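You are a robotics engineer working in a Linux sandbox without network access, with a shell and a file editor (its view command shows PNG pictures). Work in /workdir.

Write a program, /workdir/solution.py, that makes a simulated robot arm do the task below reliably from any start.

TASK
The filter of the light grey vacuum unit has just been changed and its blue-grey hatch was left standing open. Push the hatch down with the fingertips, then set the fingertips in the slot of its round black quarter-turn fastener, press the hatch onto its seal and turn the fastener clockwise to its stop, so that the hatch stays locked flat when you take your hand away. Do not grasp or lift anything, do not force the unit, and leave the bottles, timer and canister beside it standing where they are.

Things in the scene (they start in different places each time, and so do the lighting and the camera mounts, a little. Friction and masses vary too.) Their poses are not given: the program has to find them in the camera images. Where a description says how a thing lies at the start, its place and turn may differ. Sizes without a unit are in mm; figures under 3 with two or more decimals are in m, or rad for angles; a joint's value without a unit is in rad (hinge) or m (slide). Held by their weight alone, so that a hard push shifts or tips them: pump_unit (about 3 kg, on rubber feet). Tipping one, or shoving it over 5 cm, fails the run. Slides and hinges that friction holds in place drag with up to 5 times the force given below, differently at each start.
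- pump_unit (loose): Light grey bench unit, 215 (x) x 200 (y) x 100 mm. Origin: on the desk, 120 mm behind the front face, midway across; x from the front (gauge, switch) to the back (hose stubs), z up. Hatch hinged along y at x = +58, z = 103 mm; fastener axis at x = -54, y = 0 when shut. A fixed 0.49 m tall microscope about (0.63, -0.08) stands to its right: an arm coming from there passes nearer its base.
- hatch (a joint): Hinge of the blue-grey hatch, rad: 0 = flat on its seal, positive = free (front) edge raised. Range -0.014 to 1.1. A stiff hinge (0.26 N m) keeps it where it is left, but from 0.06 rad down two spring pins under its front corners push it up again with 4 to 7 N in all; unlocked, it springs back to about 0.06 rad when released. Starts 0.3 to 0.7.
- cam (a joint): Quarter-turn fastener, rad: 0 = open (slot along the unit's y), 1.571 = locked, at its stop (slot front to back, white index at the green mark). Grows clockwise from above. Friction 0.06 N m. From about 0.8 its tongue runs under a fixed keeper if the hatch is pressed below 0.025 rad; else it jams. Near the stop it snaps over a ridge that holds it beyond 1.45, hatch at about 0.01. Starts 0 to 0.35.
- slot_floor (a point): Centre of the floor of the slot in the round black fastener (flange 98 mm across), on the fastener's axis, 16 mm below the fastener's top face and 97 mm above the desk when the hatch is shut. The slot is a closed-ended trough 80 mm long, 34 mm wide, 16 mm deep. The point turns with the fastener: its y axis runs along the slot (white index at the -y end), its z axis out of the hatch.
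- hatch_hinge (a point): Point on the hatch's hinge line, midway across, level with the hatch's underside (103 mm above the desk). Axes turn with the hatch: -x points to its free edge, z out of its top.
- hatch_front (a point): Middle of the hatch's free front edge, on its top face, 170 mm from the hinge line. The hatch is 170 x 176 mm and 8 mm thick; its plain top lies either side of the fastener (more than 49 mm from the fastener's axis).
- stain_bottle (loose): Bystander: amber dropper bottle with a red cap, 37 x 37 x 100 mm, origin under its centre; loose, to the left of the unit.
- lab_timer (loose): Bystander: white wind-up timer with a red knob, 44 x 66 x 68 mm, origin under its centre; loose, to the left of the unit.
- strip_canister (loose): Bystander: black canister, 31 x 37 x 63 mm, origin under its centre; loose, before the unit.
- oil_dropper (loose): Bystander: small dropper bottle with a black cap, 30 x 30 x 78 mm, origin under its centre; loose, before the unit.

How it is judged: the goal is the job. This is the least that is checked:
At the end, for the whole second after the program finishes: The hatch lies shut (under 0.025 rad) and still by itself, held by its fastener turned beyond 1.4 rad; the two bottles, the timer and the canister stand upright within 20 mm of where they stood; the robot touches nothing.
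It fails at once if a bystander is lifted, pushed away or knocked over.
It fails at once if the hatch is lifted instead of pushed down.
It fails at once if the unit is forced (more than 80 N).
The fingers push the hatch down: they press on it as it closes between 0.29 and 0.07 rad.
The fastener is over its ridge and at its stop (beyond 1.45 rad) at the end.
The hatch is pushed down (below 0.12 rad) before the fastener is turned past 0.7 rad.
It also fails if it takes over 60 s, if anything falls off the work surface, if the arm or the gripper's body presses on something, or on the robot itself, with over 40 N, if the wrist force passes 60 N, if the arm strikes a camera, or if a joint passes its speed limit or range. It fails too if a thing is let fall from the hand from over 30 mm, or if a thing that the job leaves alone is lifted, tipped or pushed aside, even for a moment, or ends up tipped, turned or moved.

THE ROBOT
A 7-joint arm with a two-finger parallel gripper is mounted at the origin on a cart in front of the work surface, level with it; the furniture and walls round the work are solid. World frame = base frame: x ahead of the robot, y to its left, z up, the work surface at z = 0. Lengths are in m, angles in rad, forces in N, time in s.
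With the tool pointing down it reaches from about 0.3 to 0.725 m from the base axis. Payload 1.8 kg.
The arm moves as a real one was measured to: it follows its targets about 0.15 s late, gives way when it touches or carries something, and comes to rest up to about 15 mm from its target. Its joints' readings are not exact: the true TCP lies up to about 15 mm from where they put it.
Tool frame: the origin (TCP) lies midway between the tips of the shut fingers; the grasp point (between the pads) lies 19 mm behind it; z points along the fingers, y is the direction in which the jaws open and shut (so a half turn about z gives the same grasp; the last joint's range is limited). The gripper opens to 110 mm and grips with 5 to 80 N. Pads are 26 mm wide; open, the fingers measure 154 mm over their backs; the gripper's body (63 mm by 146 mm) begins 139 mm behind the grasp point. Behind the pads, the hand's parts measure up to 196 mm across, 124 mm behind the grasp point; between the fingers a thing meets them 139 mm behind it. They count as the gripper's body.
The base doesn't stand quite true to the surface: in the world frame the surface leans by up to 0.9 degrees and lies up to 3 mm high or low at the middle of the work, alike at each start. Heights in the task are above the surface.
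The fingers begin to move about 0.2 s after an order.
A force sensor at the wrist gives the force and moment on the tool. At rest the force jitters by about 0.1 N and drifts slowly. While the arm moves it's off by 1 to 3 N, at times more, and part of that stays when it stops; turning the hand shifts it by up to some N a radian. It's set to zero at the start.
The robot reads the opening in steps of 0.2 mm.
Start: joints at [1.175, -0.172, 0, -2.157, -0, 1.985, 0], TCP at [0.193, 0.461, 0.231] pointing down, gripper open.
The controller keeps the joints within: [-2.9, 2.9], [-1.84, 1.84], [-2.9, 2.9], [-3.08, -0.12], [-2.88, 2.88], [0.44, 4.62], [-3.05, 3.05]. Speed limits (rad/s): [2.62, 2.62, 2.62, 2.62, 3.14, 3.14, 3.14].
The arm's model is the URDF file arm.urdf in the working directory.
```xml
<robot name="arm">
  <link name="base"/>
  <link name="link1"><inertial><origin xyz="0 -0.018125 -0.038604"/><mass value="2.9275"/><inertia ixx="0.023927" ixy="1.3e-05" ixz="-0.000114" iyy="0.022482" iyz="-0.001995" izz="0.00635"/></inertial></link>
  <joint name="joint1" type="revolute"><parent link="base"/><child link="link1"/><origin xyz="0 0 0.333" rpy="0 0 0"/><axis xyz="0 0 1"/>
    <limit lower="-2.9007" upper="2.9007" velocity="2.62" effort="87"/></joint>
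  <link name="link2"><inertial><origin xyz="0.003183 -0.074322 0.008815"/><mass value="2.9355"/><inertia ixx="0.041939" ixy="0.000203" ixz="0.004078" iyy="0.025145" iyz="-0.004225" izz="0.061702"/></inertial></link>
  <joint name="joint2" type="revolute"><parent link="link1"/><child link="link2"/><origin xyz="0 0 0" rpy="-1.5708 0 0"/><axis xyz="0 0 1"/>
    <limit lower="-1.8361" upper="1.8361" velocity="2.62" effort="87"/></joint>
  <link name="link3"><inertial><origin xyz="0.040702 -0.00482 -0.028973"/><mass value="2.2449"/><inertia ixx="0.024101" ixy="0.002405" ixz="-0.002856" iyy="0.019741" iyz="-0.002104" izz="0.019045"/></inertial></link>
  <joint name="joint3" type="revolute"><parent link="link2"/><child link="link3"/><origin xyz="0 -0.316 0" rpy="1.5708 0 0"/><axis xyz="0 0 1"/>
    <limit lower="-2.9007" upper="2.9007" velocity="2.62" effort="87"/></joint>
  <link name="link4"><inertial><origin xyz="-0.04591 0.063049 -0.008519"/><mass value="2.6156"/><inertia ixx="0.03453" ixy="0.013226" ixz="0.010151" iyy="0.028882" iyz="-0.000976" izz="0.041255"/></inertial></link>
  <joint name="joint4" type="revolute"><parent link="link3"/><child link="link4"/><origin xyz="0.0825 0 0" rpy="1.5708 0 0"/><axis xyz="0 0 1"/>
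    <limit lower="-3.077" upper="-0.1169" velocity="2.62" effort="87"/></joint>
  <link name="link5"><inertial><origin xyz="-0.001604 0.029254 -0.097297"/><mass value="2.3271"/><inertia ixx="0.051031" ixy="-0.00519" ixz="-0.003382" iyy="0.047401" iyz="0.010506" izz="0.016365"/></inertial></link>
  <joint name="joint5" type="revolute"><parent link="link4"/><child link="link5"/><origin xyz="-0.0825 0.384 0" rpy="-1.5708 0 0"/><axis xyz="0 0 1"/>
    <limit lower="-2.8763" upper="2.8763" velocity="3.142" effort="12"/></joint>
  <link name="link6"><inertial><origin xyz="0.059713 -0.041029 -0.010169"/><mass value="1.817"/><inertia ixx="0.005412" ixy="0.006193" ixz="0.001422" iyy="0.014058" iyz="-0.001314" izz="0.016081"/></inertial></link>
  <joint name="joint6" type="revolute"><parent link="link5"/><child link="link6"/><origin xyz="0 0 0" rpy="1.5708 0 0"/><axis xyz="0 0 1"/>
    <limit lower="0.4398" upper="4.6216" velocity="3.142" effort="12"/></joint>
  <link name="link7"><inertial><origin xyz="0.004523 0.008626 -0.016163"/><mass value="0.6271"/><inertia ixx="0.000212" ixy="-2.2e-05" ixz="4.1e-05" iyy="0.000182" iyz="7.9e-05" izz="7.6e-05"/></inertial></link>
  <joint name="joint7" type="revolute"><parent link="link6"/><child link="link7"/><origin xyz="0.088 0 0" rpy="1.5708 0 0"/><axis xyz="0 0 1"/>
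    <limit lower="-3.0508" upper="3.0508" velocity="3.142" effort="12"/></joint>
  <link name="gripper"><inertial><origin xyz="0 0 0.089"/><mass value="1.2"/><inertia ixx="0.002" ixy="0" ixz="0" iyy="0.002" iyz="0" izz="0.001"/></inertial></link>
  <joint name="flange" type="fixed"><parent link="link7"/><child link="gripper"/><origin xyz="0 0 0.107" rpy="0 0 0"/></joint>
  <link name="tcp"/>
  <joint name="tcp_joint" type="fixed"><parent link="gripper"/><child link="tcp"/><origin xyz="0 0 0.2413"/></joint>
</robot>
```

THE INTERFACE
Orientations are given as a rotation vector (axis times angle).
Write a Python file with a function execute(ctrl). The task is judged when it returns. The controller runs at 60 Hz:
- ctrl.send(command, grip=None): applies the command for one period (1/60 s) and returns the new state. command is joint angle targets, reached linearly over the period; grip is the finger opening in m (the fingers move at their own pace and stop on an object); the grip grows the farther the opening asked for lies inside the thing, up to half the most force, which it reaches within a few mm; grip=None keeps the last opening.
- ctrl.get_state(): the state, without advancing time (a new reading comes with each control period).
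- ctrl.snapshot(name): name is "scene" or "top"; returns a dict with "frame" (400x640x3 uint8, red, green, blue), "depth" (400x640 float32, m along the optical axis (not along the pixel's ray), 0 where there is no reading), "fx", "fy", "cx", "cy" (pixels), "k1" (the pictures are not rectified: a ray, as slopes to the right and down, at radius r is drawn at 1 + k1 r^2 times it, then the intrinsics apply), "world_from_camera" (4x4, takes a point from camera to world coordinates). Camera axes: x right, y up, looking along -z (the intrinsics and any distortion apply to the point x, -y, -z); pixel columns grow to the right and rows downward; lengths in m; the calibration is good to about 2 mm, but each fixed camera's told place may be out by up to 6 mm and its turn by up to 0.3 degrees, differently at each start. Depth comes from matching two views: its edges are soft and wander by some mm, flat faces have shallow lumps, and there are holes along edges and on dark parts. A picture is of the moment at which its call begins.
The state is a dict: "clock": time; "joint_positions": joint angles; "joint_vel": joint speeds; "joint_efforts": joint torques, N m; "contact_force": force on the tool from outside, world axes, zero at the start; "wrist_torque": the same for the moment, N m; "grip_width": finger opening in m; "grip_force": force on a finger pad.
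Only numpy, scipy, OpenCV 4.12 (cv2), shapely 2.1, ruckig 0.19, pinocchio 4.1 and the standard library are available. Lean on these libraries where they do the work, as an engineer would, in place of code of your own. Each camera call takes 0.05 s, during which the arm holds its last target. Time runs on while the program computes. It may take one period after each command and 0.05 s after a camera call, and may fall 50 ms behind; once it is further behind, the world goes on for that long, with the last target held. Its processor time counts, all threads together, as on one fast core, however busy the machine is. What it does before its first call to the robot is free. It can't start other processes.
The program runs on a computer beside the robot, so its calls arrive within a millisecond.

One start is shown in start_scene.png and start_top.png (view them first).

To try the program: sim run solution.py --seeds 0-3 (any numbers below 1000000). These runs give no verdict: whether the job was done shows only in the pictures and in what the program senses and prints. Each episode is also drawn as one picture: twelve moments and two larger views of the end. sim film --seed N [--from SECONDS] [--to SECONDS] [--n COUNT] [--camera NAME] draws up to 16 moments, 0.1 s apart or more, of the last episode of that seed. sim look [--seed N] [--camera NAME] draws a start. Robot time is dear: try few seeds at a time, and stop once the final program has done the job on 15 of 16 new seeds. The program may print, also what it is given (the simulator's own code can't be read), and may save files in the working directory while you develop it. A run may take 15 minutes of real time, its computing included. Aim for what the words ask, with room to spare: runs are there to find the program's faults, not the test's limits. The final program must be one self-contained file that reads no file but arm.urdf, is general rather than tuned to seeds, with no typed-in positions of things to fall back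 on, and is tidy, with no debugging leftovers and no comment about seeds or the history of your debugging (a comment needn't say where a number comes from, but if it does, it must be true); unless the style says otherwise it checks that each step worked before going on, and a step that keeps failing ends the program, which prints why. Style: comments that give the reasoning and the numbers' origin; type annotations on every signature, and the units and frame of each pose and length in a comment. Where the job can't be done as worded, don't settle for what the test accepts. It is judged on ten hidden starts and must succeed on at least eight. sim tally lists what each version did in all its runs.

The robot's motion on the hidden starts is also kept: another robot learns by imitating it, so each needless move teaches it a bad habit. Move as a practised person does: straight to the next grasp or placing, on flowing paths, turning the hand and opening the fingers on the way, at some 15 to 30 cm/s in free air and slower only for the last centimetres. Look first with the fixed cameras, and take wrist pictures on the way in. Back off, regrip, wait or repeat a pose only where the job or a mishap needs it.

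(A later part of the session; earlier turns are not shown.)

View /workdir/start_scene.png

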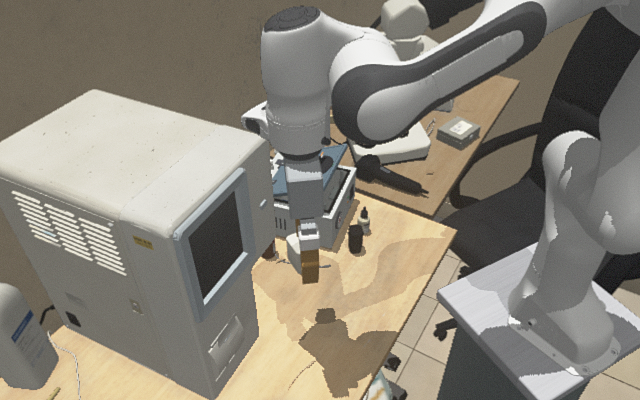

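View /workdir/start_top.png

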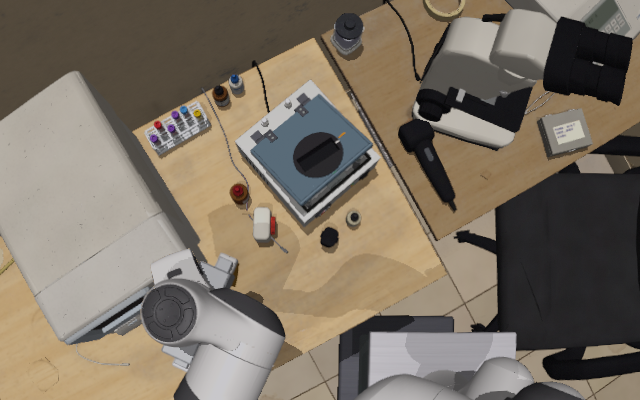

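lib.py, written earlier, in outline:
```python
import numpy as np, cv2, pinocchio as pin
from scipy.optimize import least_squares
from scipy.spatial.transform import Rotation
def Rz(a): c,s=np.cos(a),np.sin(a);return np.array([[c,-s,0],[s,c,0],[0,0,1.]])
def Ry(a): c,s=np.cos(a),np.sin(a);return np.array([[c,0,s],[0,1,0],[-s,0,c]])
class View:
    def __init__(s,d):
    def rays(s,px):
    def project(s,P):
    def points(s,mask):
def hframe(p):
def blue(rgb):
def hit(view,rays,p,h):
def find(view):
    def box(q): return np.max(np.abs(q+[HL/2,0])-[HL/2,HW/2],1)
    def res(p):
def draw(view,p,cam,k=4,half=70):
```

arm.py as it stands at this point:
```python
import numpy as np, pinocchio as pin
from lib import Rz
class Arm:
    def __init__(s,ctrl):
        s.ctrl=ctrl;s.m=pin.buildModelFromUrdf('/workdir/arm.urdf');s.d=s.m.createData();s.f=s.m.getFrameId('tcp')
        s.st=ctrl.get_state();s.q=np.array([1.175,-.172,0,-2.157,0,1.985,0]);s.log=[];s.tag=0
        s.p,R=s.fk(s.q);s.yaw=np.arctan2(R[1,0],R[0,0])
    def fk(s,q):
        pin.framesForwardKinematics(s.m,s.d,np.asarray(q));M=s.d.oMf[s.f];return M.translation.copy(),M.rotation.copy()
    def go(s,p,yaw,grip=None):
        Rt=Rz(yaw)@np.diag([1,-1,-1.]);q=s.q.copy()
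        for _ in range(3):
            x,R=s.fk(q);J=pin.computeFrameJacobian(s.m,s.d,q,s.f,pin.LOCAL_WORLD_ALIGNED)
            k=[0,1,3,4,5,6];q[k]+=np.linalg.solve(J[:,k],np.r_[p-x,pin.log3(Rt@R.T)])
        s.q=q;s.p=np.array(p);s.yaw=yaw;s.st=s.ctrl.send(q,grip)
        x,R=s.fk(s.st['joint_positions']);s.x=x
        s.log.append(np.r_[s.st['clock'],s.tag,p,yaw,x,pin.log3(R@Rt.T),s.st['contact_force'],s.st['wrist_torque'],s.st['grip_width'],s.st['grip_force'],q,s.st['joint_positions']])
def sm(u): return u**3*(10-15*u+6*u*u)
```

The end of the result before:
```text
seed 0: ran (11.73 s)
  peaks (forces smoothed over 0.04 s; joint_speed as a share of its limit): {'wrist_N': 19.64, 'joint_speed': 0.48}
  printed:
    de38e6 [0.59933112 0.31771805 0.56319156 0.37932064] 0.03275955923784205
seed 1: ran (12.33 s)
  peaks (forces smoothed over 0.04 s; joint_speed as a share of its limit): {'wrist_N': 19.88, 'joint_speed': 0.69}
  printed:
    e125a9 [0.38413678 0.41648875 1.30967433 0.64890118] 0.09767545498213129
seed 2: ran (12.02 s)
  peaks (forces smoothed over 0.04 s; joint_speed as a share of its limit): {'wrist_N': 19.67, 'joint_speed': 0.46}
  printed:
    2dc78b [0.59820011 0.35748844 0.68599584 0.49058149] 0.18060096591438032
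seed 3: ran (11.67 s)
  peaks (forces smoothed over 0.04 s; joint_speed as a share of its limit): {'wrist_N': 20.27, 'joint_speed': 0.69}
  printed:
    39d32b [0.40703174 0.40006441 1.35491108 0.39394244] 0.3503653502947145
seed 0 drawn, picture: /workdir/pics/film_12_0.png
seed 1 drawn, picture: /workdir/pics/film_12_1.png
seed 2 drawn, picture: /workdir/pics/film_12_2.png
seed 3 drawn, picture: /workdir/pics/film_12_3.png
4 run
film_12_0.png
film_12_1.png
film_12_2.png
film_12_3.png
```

```bash
cd /workdir; cat > v5.py <<'E'
import pickle
from lib import *
from arm import *
np.set_printoptions(precision=3,suppress=True,linewidth=200)
class C:
    def get_state(s):return None
a=Arm(C())
H="de38e6 e125a9 2dc78b 39d32b".split()
for cam in('scene','top'):
  rows=[]
  for h in H:
    S=pickle.load(open(f'data/e1_{h}.pkl','rb'));r=[]
    for n in '1234':
        v=View(S[cam+n]);x,R=a.fk(S['q'+n]['joint_positions']);uv=v.project(x)[0];c=uv.astype(int)-[48,56];k=5
        img=cv2.resize(v.rgb[c[1]:c[1]+96,c[0]:c[0]+96,::-1],None,fx=k,fy=k,interpolation=cv2.INTER_CUBIC)
        cv2.circle(img,tuple(((uv-c+.5)*k).astype(int)),3,(0,0,255),-1);r.append(img)
    rows.append(np.hstack(r))
  cv2.imwrite(cam+'.png',np.vstack(rows))
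S=pickle.load(open(f'data/e1_{H[0]}.pkl','rb'));L=S['log']
for l in L[::8]:print('%5.2f %d'%(l[0],l[1]),l[2:5],'err',(l[6:9]-l[2:5])*1e3,l[9:12],'F',l[12:15].round(1),l[15:18].round(2),l[18:20])
E
python v5.py
```

View /workdir/scene.png

View /workdir/top.png

View /workdir/pics/film_12_1.png

```text
 0.07 0 [0.193 0.461 0.231] err [ 0.044  0.085 -1.608] [-0.003  0.001 -0.   ] F [ 0.1  0.  -0. ] [ 0.   -0.    0.01] [0.11 0.  ]
 0.20 0 [0.193 0.461 0.231] err [ 0.028  0.826 -1.863] [-0.003  0.001  0.001] F [-0.1 -0.  -0.1] [-0.   -0.01  0.01] [0.11 0.  ]
 0.33 0 [0.193 0.456 0.233] err [-0.152  5.433 -3.369] [-0.003  0.001  0.01 ] F [-0.   0.  -0.1] [-0.01 -0.01  0.  ] [0.091 0.   ]
 0.47 0 [0.194 0.445 0.236] err [-1.492 15.897 -6.618] [-0.003  0.001  0.029] F [-0.4  0.4 -0.1] [0.05 0.03 0.02] [0.038 0.   ]
 0.60 0 [0.2   0.429 0.241] err [ -4.357  28.492 -10.051] [-0.001  0.001  0.054] F [-0.8  1.1 -0.4] [ 0.14  0.06 -0.01] [0.003 0.   ]
 0.73 0 [0.214 0.408 0.246] err [-11.411  34.86  -10.589] [-0.003  0.002  0.075] F [-1.3  0.6 -0.4] [0.12 0.08 0.01] [0.001 0.   ]
 0.87 0 [0.24  0.385 0.249] err [-23.35   35.363  -7.04 ] [-0.002  0.003  0.088] F [-1.3  0.1 -0.4] [ 0.05  0.14 -0.  ] [0.001 0.   ]
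 1.00 0 [0.278 0.364 0.25 ] err [-36.921  31.772  -1.62 ] [0.004 0.001 0.084] F [-1.   0.2 -0.1] [-0.02  0.16 -0.01] [0.001 0.   ]
 1.13 0 [0.324 0.345 0.246] err [-47.975  23.61    3.56 ] [ 0.009 -0.001  0.079] F [0.2 1.  0.6] [ 0.04  0.02 -0.01] [0.001 0.   ]
 1.27 0 [0.372 0.332 0.239] err [-56.223   8.571   7.398] [0.005 0.002 0.078] F [-0.7 -1.  -0.1] [-0.19  0.07  0.  ] [0.001 0.   ]
 1.40 0 [0.413 0.323 0.23 ] err [-52.994   0.139  12.106] [ 0.009 -0.004  0.075] F [ 0.5 -0.1  0.2] [-0.15 -0.04 -0.  ] [0.001 0.   ]
 1.53 0 [0.444 0.318 0.219] err [-40.929  -3.153  12.8  ] [ 0.008 -0.006  0.071] F [ 0.7 -0.2  0.1] [-0.1  -0.11 -0.01] [0.001 0.   ]
 1.67 0 [0.462 0.315 0.209] err [-25.794  -4.9     8.832] [ 0.002 -0.001  0.078] F [ 2.1 -0.9 -0.1] [-0.05 -0.2   0.01] [0.001 0.   ]
 1.80 0 [0.47  0.314 0.201] err [-13.336  -5.651   3.931] [-0.004  0.006  0.075] F [ 1.5 -0.2 -0.6] [-0.04 -0.22  0.  ] [0.001 0.   ]
 1.93 0 [0.473 0.314 0.195] err [-6.93  -4.957  0.683] [-0.008  0.011  0.062] F [ 1.8 -0.2 -0.3] [ 0.01 -0.18 -0.  ] [0.001 0.   ]
 2.07 0 [0.473 0.314 0.193] err [-5.414 -4.11  -1.033] [-0.009  0.013  0.046] F [ 0.8 -0.5 -0.6] [ 0.02 -0.1  -0.01] [0.001 0.   ]
 2.20 0 [0.473 0.314 0.192] err [-5.43  -3.705 -1.446] [-0.01   0.013  0.033] F [ 0.4 -0.3 -0.2] [ 0.03 -0.08 -0.01] [0.001 0.   ]
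 2.33 1 [0.473 0.314 0.192] err [-5.326 -3.692 -1.43 ] [-0.01   0.013  0.025] F [ 0.6 -0.1 -0. ] [ 0.   -0.06 -0.01] [0.001 0.   ]
 2.47 1 [0.473 0.314 0.192] err [-5.224 -3.805 -1.428] [-0.01   0.013  0.023] F [ 0.6 -0.2 -0.1] [ 0.   -0.07 -0.01] [0.001 0.   ]
 2.60 1 [0.473 0.314 0.192] err [-5.207 -3.816 -1.416] [-0.01   0.013  0.022] F [ 0.5 -0.3 -0. ] [ 0.01 -0.07  0.  ] [0.001 0.   ]
 2.73 1 [0.473 0.314 0.192] err [-5.209 -3.811 -1.418] [-0.01   0.013  0.022] F [ 0.5 -0.3 -0.1] [ 0.   -0.07 -0.  ] [0.001 0.   ]
 2.97 2 [0.473 0.314 0.191] err [-4.718 -3.488 -0.693] [-0.01   0.013  0.022] F [ 0.5 -0.3 -0. ] [ 0.01 -0.08 -0.01] [0.001 0.   ]
 3.10 2 [0.469 0.311 0.185] err [-0.903 -1.089  5.103] [-0.01   0.013  0.022] F [ 0.7 -0.1  0.3] [ 0.02 -0.08 -0.01] [0.001 0.   ]
 3.23 2 [0.466 0.309 0.179] err [1.    0.069 7.793] [-0.012  0.017  0.022] F [ 0.9 -0.5  0.4] [ 0.02 -0.11 -0.  ] [0.001 0.   ]
 3.37 2 [0.462 0.307 0.173] err [1.056 0.083 6.247] [-0.014  0.02   0.022] F [ 0.6 -0.7 -0. ] [ 0.02 -0.09  0.  ] [0.001 0.   ]
 3.50 2 [0.459 0.305 0.166] err [1.122 0.16  4.672] [-0.016  0.023  0.022] F [ 0.8 -0.1 -0.4] [ 0.03 -0.08 -0.01] [0.001 0.   ]
 3.63 2 [0.457 0.303 0.159] err [1.751 0.575 4.378] [-0.016  0.023  0.022] F [ 0.8 -0.1  1.9] [ 0.1  -0.19 -0.01] [0.001 1.601]
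 3.77 2 [0.454 0.302 0.152] err [2.986 1.425 6.975] [-0.015  0.021  0.022] F [ 0.9 -0.2  3.7] [ 0.03 -0.07 -0.01] [0.001 1.634]
 3.90 2 [0.452 0.3   0.145] err [3.367 1.704 8.218] [-0.014  0.019  0.022] F [ 1.2 -0.1  3.1] [ 0.12 -0.17 -0.01] [0.001 1.641]
 4.03 2 [0.45  0.299 0.138] err [3.301 1.736 8.116] [-0.012  0.017  0.022] F [1.2 0.6 3.2] [ 0.23 -0.32 -0.01] [0.001 1.611]
 4.17 2 [0.449 0.298 0.131] err [3.35  1.849 8.644] [-0.01   0.014  0.022] F [1.8 0.3 3. ] [ 0.33 -0.43 -0.01] [0.001 1.634]
 4.30 2 [0.448 0.298 0.124] err [3.17  1.771 9.177] [-0.008  0.01   0.022] F [2.3 0.9 3. ] [ 0.43 -0.56 -0.02] [0.001 1.728]
 4.43 2 [0.448 0.298 0.122] err [2.579 1.455 5.907] [-0.005  0.006  0.022] F [2.2 1.2 2.5] [ 0.48 -0.64 -0.01] [0.001 1.76 ]
 4.57 2 [0.447 0.297 0.12 ] err [2.642 1.54  6.344] [-0.004  0.004  0.022] F [1.1 0.1 7.1] [ 0.13 -0.11 -0.  ] [0.001 3.715]
 4.70 2 [0.447 0.297 0.117] err [2.767 1.618 8.486] [-0.004  0.005  0.022] F [1.5 0.5 7.4] [ 0.23 -0.28 -0.  ] [0.001 3.886]
 4.83 2 [0.447 0.297 0.115] err [ 2.868  1.671 10.052] [-0.004  0.004  0.022] F [1.6 0.6 7.6] [ 0.28 -0.29 -0.01] [0.001 4.04 ]
 4.97 2 [0.447 0.297 0.113] err [ 2.872  1.703 10.863] [-0.003  0.003  0.022] F [1.7 0.7 8.1] [ 0.31 -0.31 -0.01] [0.001 4.272]
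 5.10 2 [0.447 0.297 0.111] err [ 2.858  1.716 11.681] [-0.002  0.001  0.022] F [1.5 0.7 8.3] [ 0.35 -0.31 -0.01] [0.001 4.49 ]
 5.23 2 [0.447 0.297 0.108] err [ 2.836  1.705 12.631] [-0.001 -0.     0.022] F [1.7 0.6 9. ] [ 0.35 -0.34 -0.01] [0.001 4.635]
 5.37 2 [0.447 0.297 0.106] err [ 2.776  1.712 13.459] [-0.    -0.001  0.022] F [1.7 0.8 9.5] [ 0.34 -0.31 -0.01] [0.001 4.707]
 5.50 2 [0.447 0.297 0.104] err [ 2.713  1.696 14.027] [ 0.    -0.002  0.022] F [ 1.3  0.5 10. ] [ 0.31 -0.25 -0.02] [0.001 5.022]
 5.63 2 [0.447 0.297 0.102] err [ 2.638  1.662 14.577] [ 0.    -0.002  0.022] F [ 1.1  0.7 10.7] [ 0.29 -0.2  -0.01] [0.001 5.356]
 5.77 2 [0.447 0.297 0.1  ] err [ 2.542  1.61  15.232] [ 0.    -0.002  0.022] F [ 1.3  0.4 11.3] [ 0.27 -0.16 -0.  ] [0.001 5.684]
 5.90 2 [0.447 0.297 0.097] err [ 2.484  1.602 17.154] [ 0.    -0.002  0.022] F [ 0.4 -0.1 14.7] [ 0.07  0.14 -0.01] [0.001 7.23 ]
 6.03 2 [0.447 0.297 0.095] err [ 2.385  1.537 19.239] [ 0.    -0.002  0.022] F [ 0.2 -0.1 16.5] [ 0.03  0.23 -0.01] [0.001 8.251]
 6.17 3 [0.447 0.297 0.093] err [ 2.292  1.499 20.74 ] [ 0.001 -0.003  0.022] F [-0.3 -0.3 18.6] [-0.04  0.38 -0.01] [0.001 9.332]
 6.30 3 [0.447 0.297 0.093] err [ 2.294  1.508 20.631] [ 0.001 -0.003  0.022] F [-0.5 -0.6 19.6] [-0.11  0.47  0.01] [0.001 9.969]
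 6.43 3 [0.447 0.297 0.093] err [ 2.291  1.506 20.626] [ 0.001 -0.003  0.022] F [-0.5 -0.6 19.6] [-0.12  0.47 -0.01] [0.001 9.965]
 6.57 3 [0.447 0.297 0.093] err [ 2.297  1.51  20.633] [ 0.001 -0.003  0.022] F [-0.5 -0.6 19.5] [-0.11  0.47 -0.  ] [0.001 9.96 ]
 6.80 4 [0.447 0.297 0.093] err [ 2.289  1.51  20.524] [ 0.001 -0.003  0.022] F [-0.5 -0.5 19.7] [-0.12  0.46 -0.02] [0.001 9.96 ]
 6.93 4 [0.447 0.297 0.098] err [ 2.147  1.601 16.377] [ 0.001 -0.003  0.022] F [-0.5 -0.5 19.6] [-0.12  0.47 -0.01] [0.001 9.96 ]
 7.07 4 [0.449 0.296 0.11 ] err [0.285 3.609 4.408] [ 0.002 -0.005  0.022] F [-0.4  0.5 16.1] [ 0.25  0.36 -0.02] [0.026 8.208]
 7.20 4 [0.459 0.29  0.126] err [ -7.846   9.129 -10.603] [ 0.003 -0.006  0.021] F [-1.9  1.1  5.1] [ 0.36  0.75 -0.01] [0.03  2.659]
 7.33 4 [0.475 0.279 0.138] err [-16.902  15.762 -19.166] [ 0.007 -0.013  0.006] F [-0.4  0.3 -1.3] [ 0.09  0.14 -0.  ] [0.03  0.009]
 7.47 4 [0.493 0.268 0.143] err [-16.576  15.741 -11.42 ] [ 0.012 -0.022 -0.012] F [ 0.1  0.7 -0.1] [ 0.03  0.01 -0.  ] [0.03 0.  ]
 7.60 4 [0.503 0.261 0.143] err [-8.529  7.437  1.525] [ 0.014 -0.028 -0.019] F [ 1.3 -0.9  1. ] [-0.14 -0.08 -0.  ] [0.03 0.  ]
 7.73 4 [0.506 0.259 0.141] err [-0.525  0.147  4.244] [ 0.013 -0.027 -0.02 ] F [ 1.4 -0.9  0.9] [-0.16 -0.12  0.  ] [0.03 0.  ]
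 7.87 4 [0.506 0.259 0.14 ] err [ 1.266 -0.678 -1.209] [ 0.008 -0.019 -0.018] F [ 1.1 -0.5 -0.1] [-0.05 -0.03 -0.02] [0.03 0.  ]
 8.00 5 [0.506 0.259 0.14 ] err [ 0.841  1.018 -4.663] [ 0.006 -0.014 -0.015] F [ 0.5 -0.2 -0.4] [ 0. -0. -0.] [0.03 0.  ]
 8.13 5 [0.506 0.259 0.14 ] err [ 1.606  1.745 -4.   ] [ 0.007 -0.016 -0.015] F [ 0.7 -0.5  0.1] [-0.04 -0.   -0.02] [0.03 0.  ]
 8.27 5 [0.506 0.259 0.14 ] err [ 2.145  2.02  -3.45 ] [ 0.007 -0.017 -0.015] F [ 0.6 -0.2  0.1] [-0.02 -0.03  0.  ] [0.03 0.  ]
 8.40 5 [0.506 0.259 0.14 ] err [ 2.14   2.019 -3.452] [ 0.007 -0.017 -0.015] F [ 0.6 -0.5  0. ] [-0.04 -0.   -0.  ] [0.03 0.  ]
 8.53 5 [0.506 0.259 0.14 ] err [ 2.146  2.014 -3.449] [ 0.007 -0.017 -0.015] F [ 0.6 -0.3  0.2] [-0.05 -0.01 -0.  ] [0.03 0.  ]
 8.77 6 [0.506 0.259 0.14 ] err [ 2.142  2.01  -3.7  ] [ 0.007 -0.017 -0.007] F [ 0.6 -0.3  0. ] [-0.02 -0.01 -0.01] [0.03 0.  ]
 8.90 6 [0.506 0.259 0.142] err [ 2.185  2.02  -5.428] [ 0.007 -0.017  0.052] F [ 0.5 -0.4 -0. ] [-0.03 -0.   -0.  ] [0.016 0.   ]
 9.03 6 [0.506 0.259 0.146] err [ 3.071  1.896 -8.535] [ 0.006 -0.019  0.159] F [ 0.6 -0.8  0.4] [-0.05 -0.02  0.  ] [0.001 0.   ]
 9.17 6 [0.506 0.259 0.151] err [  4.284   2.198 -11.524] [ 0.006 -0.019  0.248] F [ 0.8 -0.6 -0.4] [-0.04 -0.   -0.01] [0.001 0.   ]
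 9.30 6 [0.506 0.259 0.157] err [  5.614   2.897 -13.346] [ 0.005 -0.019  0.298] F [ 0.8 -0.9 -0.6] [-0.03 -0.05 -0.01] [0.001 0.   ]
 9.43 6 [0.506 0.259 0.163] err [  6.33    3.277 -13.023] [ 0.005 -0.018  0.295] F [ 1.  -0.4  0.5] [-0.03 -0.05 -0.01] [0.001 0.   ]
 9.57 6 [0.506 0.259 0.167] err [  6.23    3.248 -10.638] [ 0.005 -0.018  0.24 ] F [ 1.3 -1.4  0.2] [-0.03 -0.07 -0.02] [0.001 0.   ]
 9.70 6 [0.506 0.259 0.169] err [ 5.774  3.044 -7.724] [ 0.006 -0.017  0.154] F [ 1.  -1.1  0.1] [-0.04 -0.06 -0.03] [0.001 0.   ]
 9.83 6 [0.506 0.259 0.17 ] err [ 5.38   2.844 -5.884] [ 0.006 -0.016  0.073] F [ 1.  -1.3  0.3] [-0.05 -0.08 -0.02] [0.001 0.   ]
 9.97 6 [0.506 0.259 0.17 ] err [ 5.133  2.714 -5.751] [ 0.006 -0.016  0.036] F [ 0.5 -1.4 -0.2] [-0.05 -0.06 -0.02] [0.001 0.   ]
10.10 6 [0.506 0.259 0.17 ] err [ 5.037  2.671 -5.776] [ 0.006 -0.015  0.026] F [ 0.9 -1.5  0. ] [-0.05 -0.06 -0.01] [0.001 0.   ]
10.23 6 [0.506 0.259 0.17 ] err [ 5.025  2.66  -5.784] [ 0.006 -0.015  0.023] F [ 0.9 -1.4  0. ] [-0.03 -0.08 -0.03] [0.001 0.   ]
```

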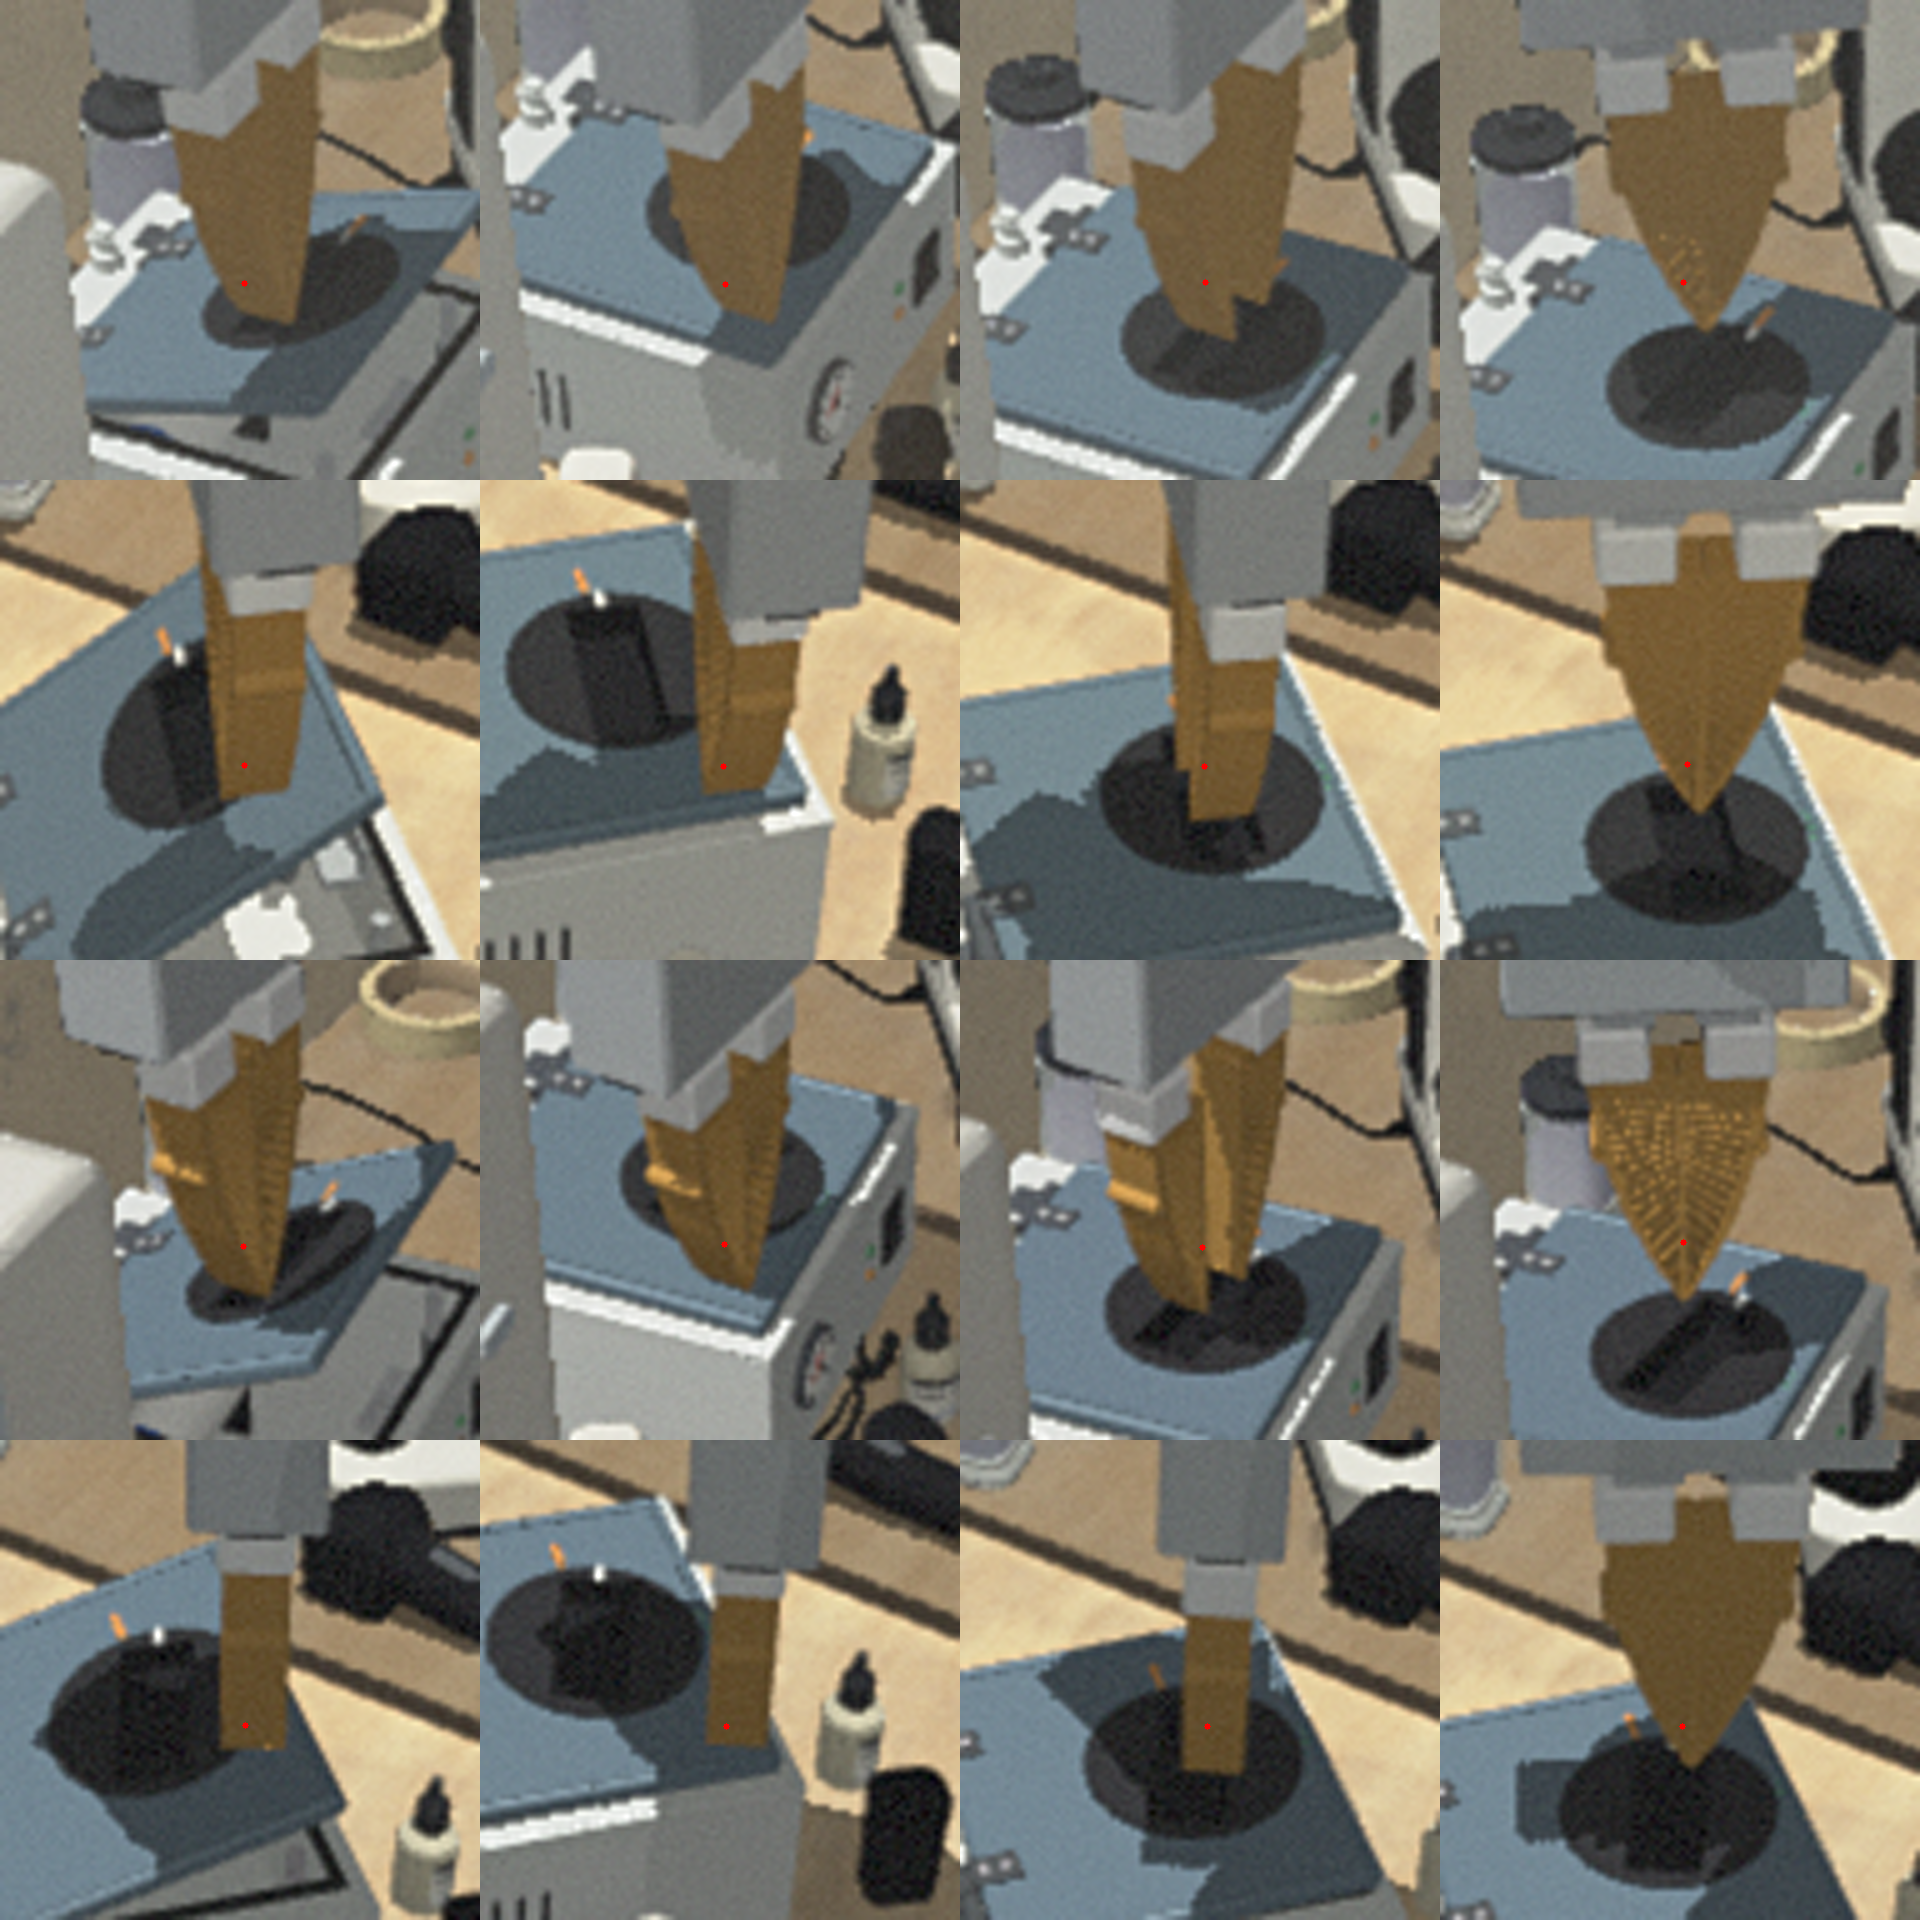

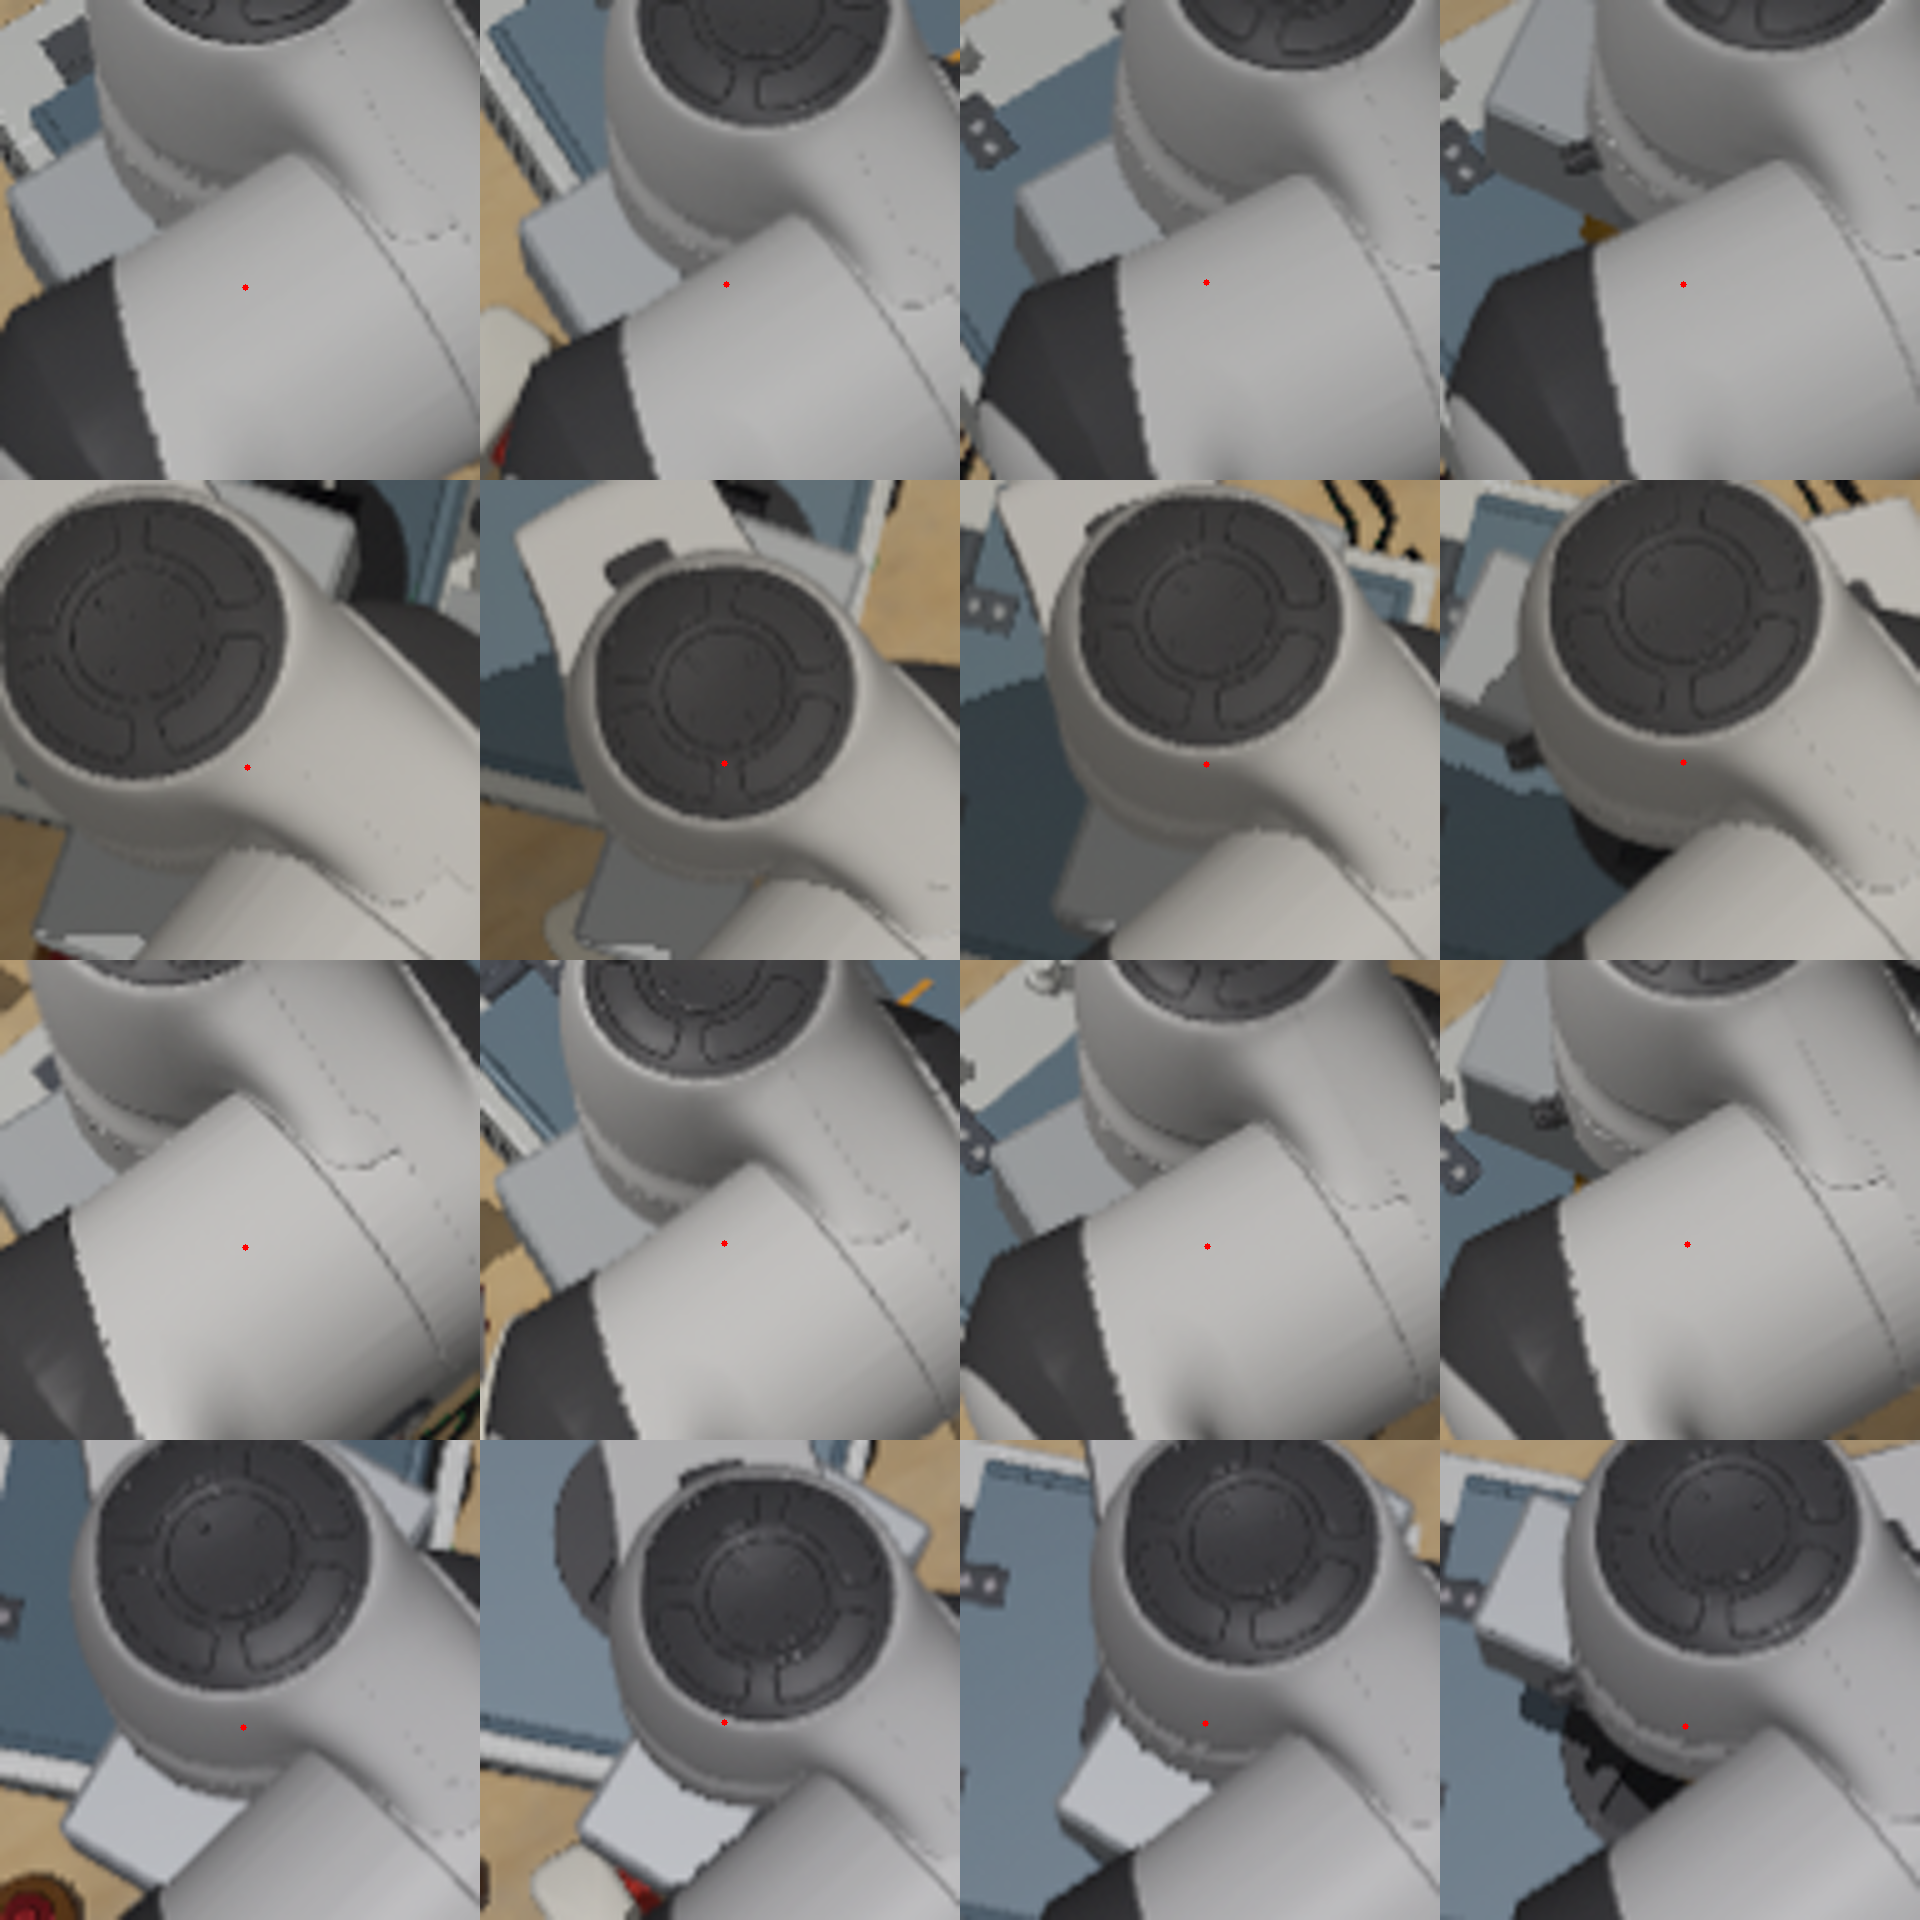

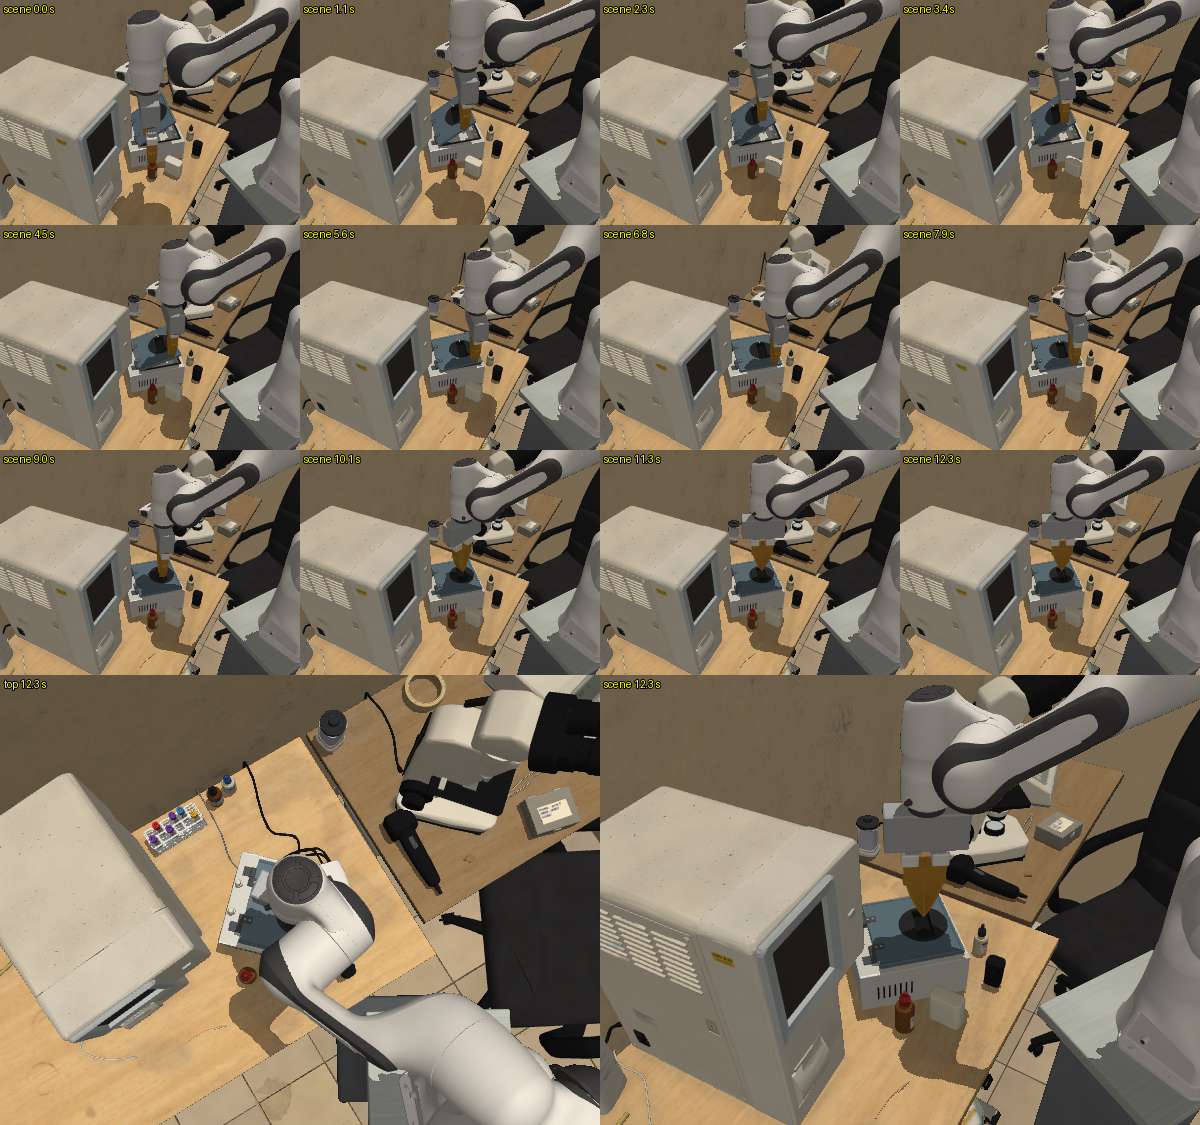

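```bash
cd /workdir; cat > v6.py <<'E'
import pickle
from lib import *
np.set_printoptions(precision=4,suppress=True,linewidth=200)
H="de38e6 e125a9 2dc78b 39d32b".split()
SS=[pickle.load(open(f'data/e1_{h}.pkl','rb')) for h in H]
for S in SS:
    L=S['log'];t=L[:,0];c=L[:,20:27];q=L[:,27:34];v=np.gradient(q,t,axis=0)
    from scipy.ndimage import gaussian_filter1d as g
    acc=np.gradient(g(v,1.5,axis=0),t,axis=0)
    free=np.isin(L[:,1],[0,6])|((L[:,1]==4)&(abs(L[:,14])<1.5))
    for j in (0,1,3,5,6):
        best=None
        for d in range(0,8):
            e=np.roll(c[:,j],d)-q[:,j];m=free&(abs(v[:,j])>.02);m[:8]=0
            A=np.c_[v[:,j],np.sign(v[:,j]),acc[:,j],np.ones(len(t))][m];w,r,*_=np.linalg.lstsq(A,e[m],rcond=None)
            r=np.sqrt(r[0]/m.sum())
            if best is None or r<best[0]:best=(r,d,w)
        print(j+1,'rms %.4f d %d'%best[:2],best[2])
    k=np.nonzero(L[:,1]==3)[0][-1];print('press',L[k,8],L[k,12:15],(c-q)[k])
    k=np.nonzero(L[:,1]==5)[0][-1];print('hover',(c-q)[k])
    m=np.nonzero(L[:,1]==2)[0]
    print([(round(L[i,8]*1e3,1),round(L[i,14],1)) for i in m[::10]].__repr__().replace('np.float64',''))
    print('pred touch',(hframe(S['p'])[0]+hframe(S['p'])[1]@[-.14,.064,HT])[2])
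E
python v6.py
```

```text
Traceback (most recent call last):
  File "/workdir/v6.py", line 16, in <module>
    r=np.sqrt(r[0]/m.sum())
              ~^^^
IndexError: index 0 is out of bounds for axis 0 with size 0
```

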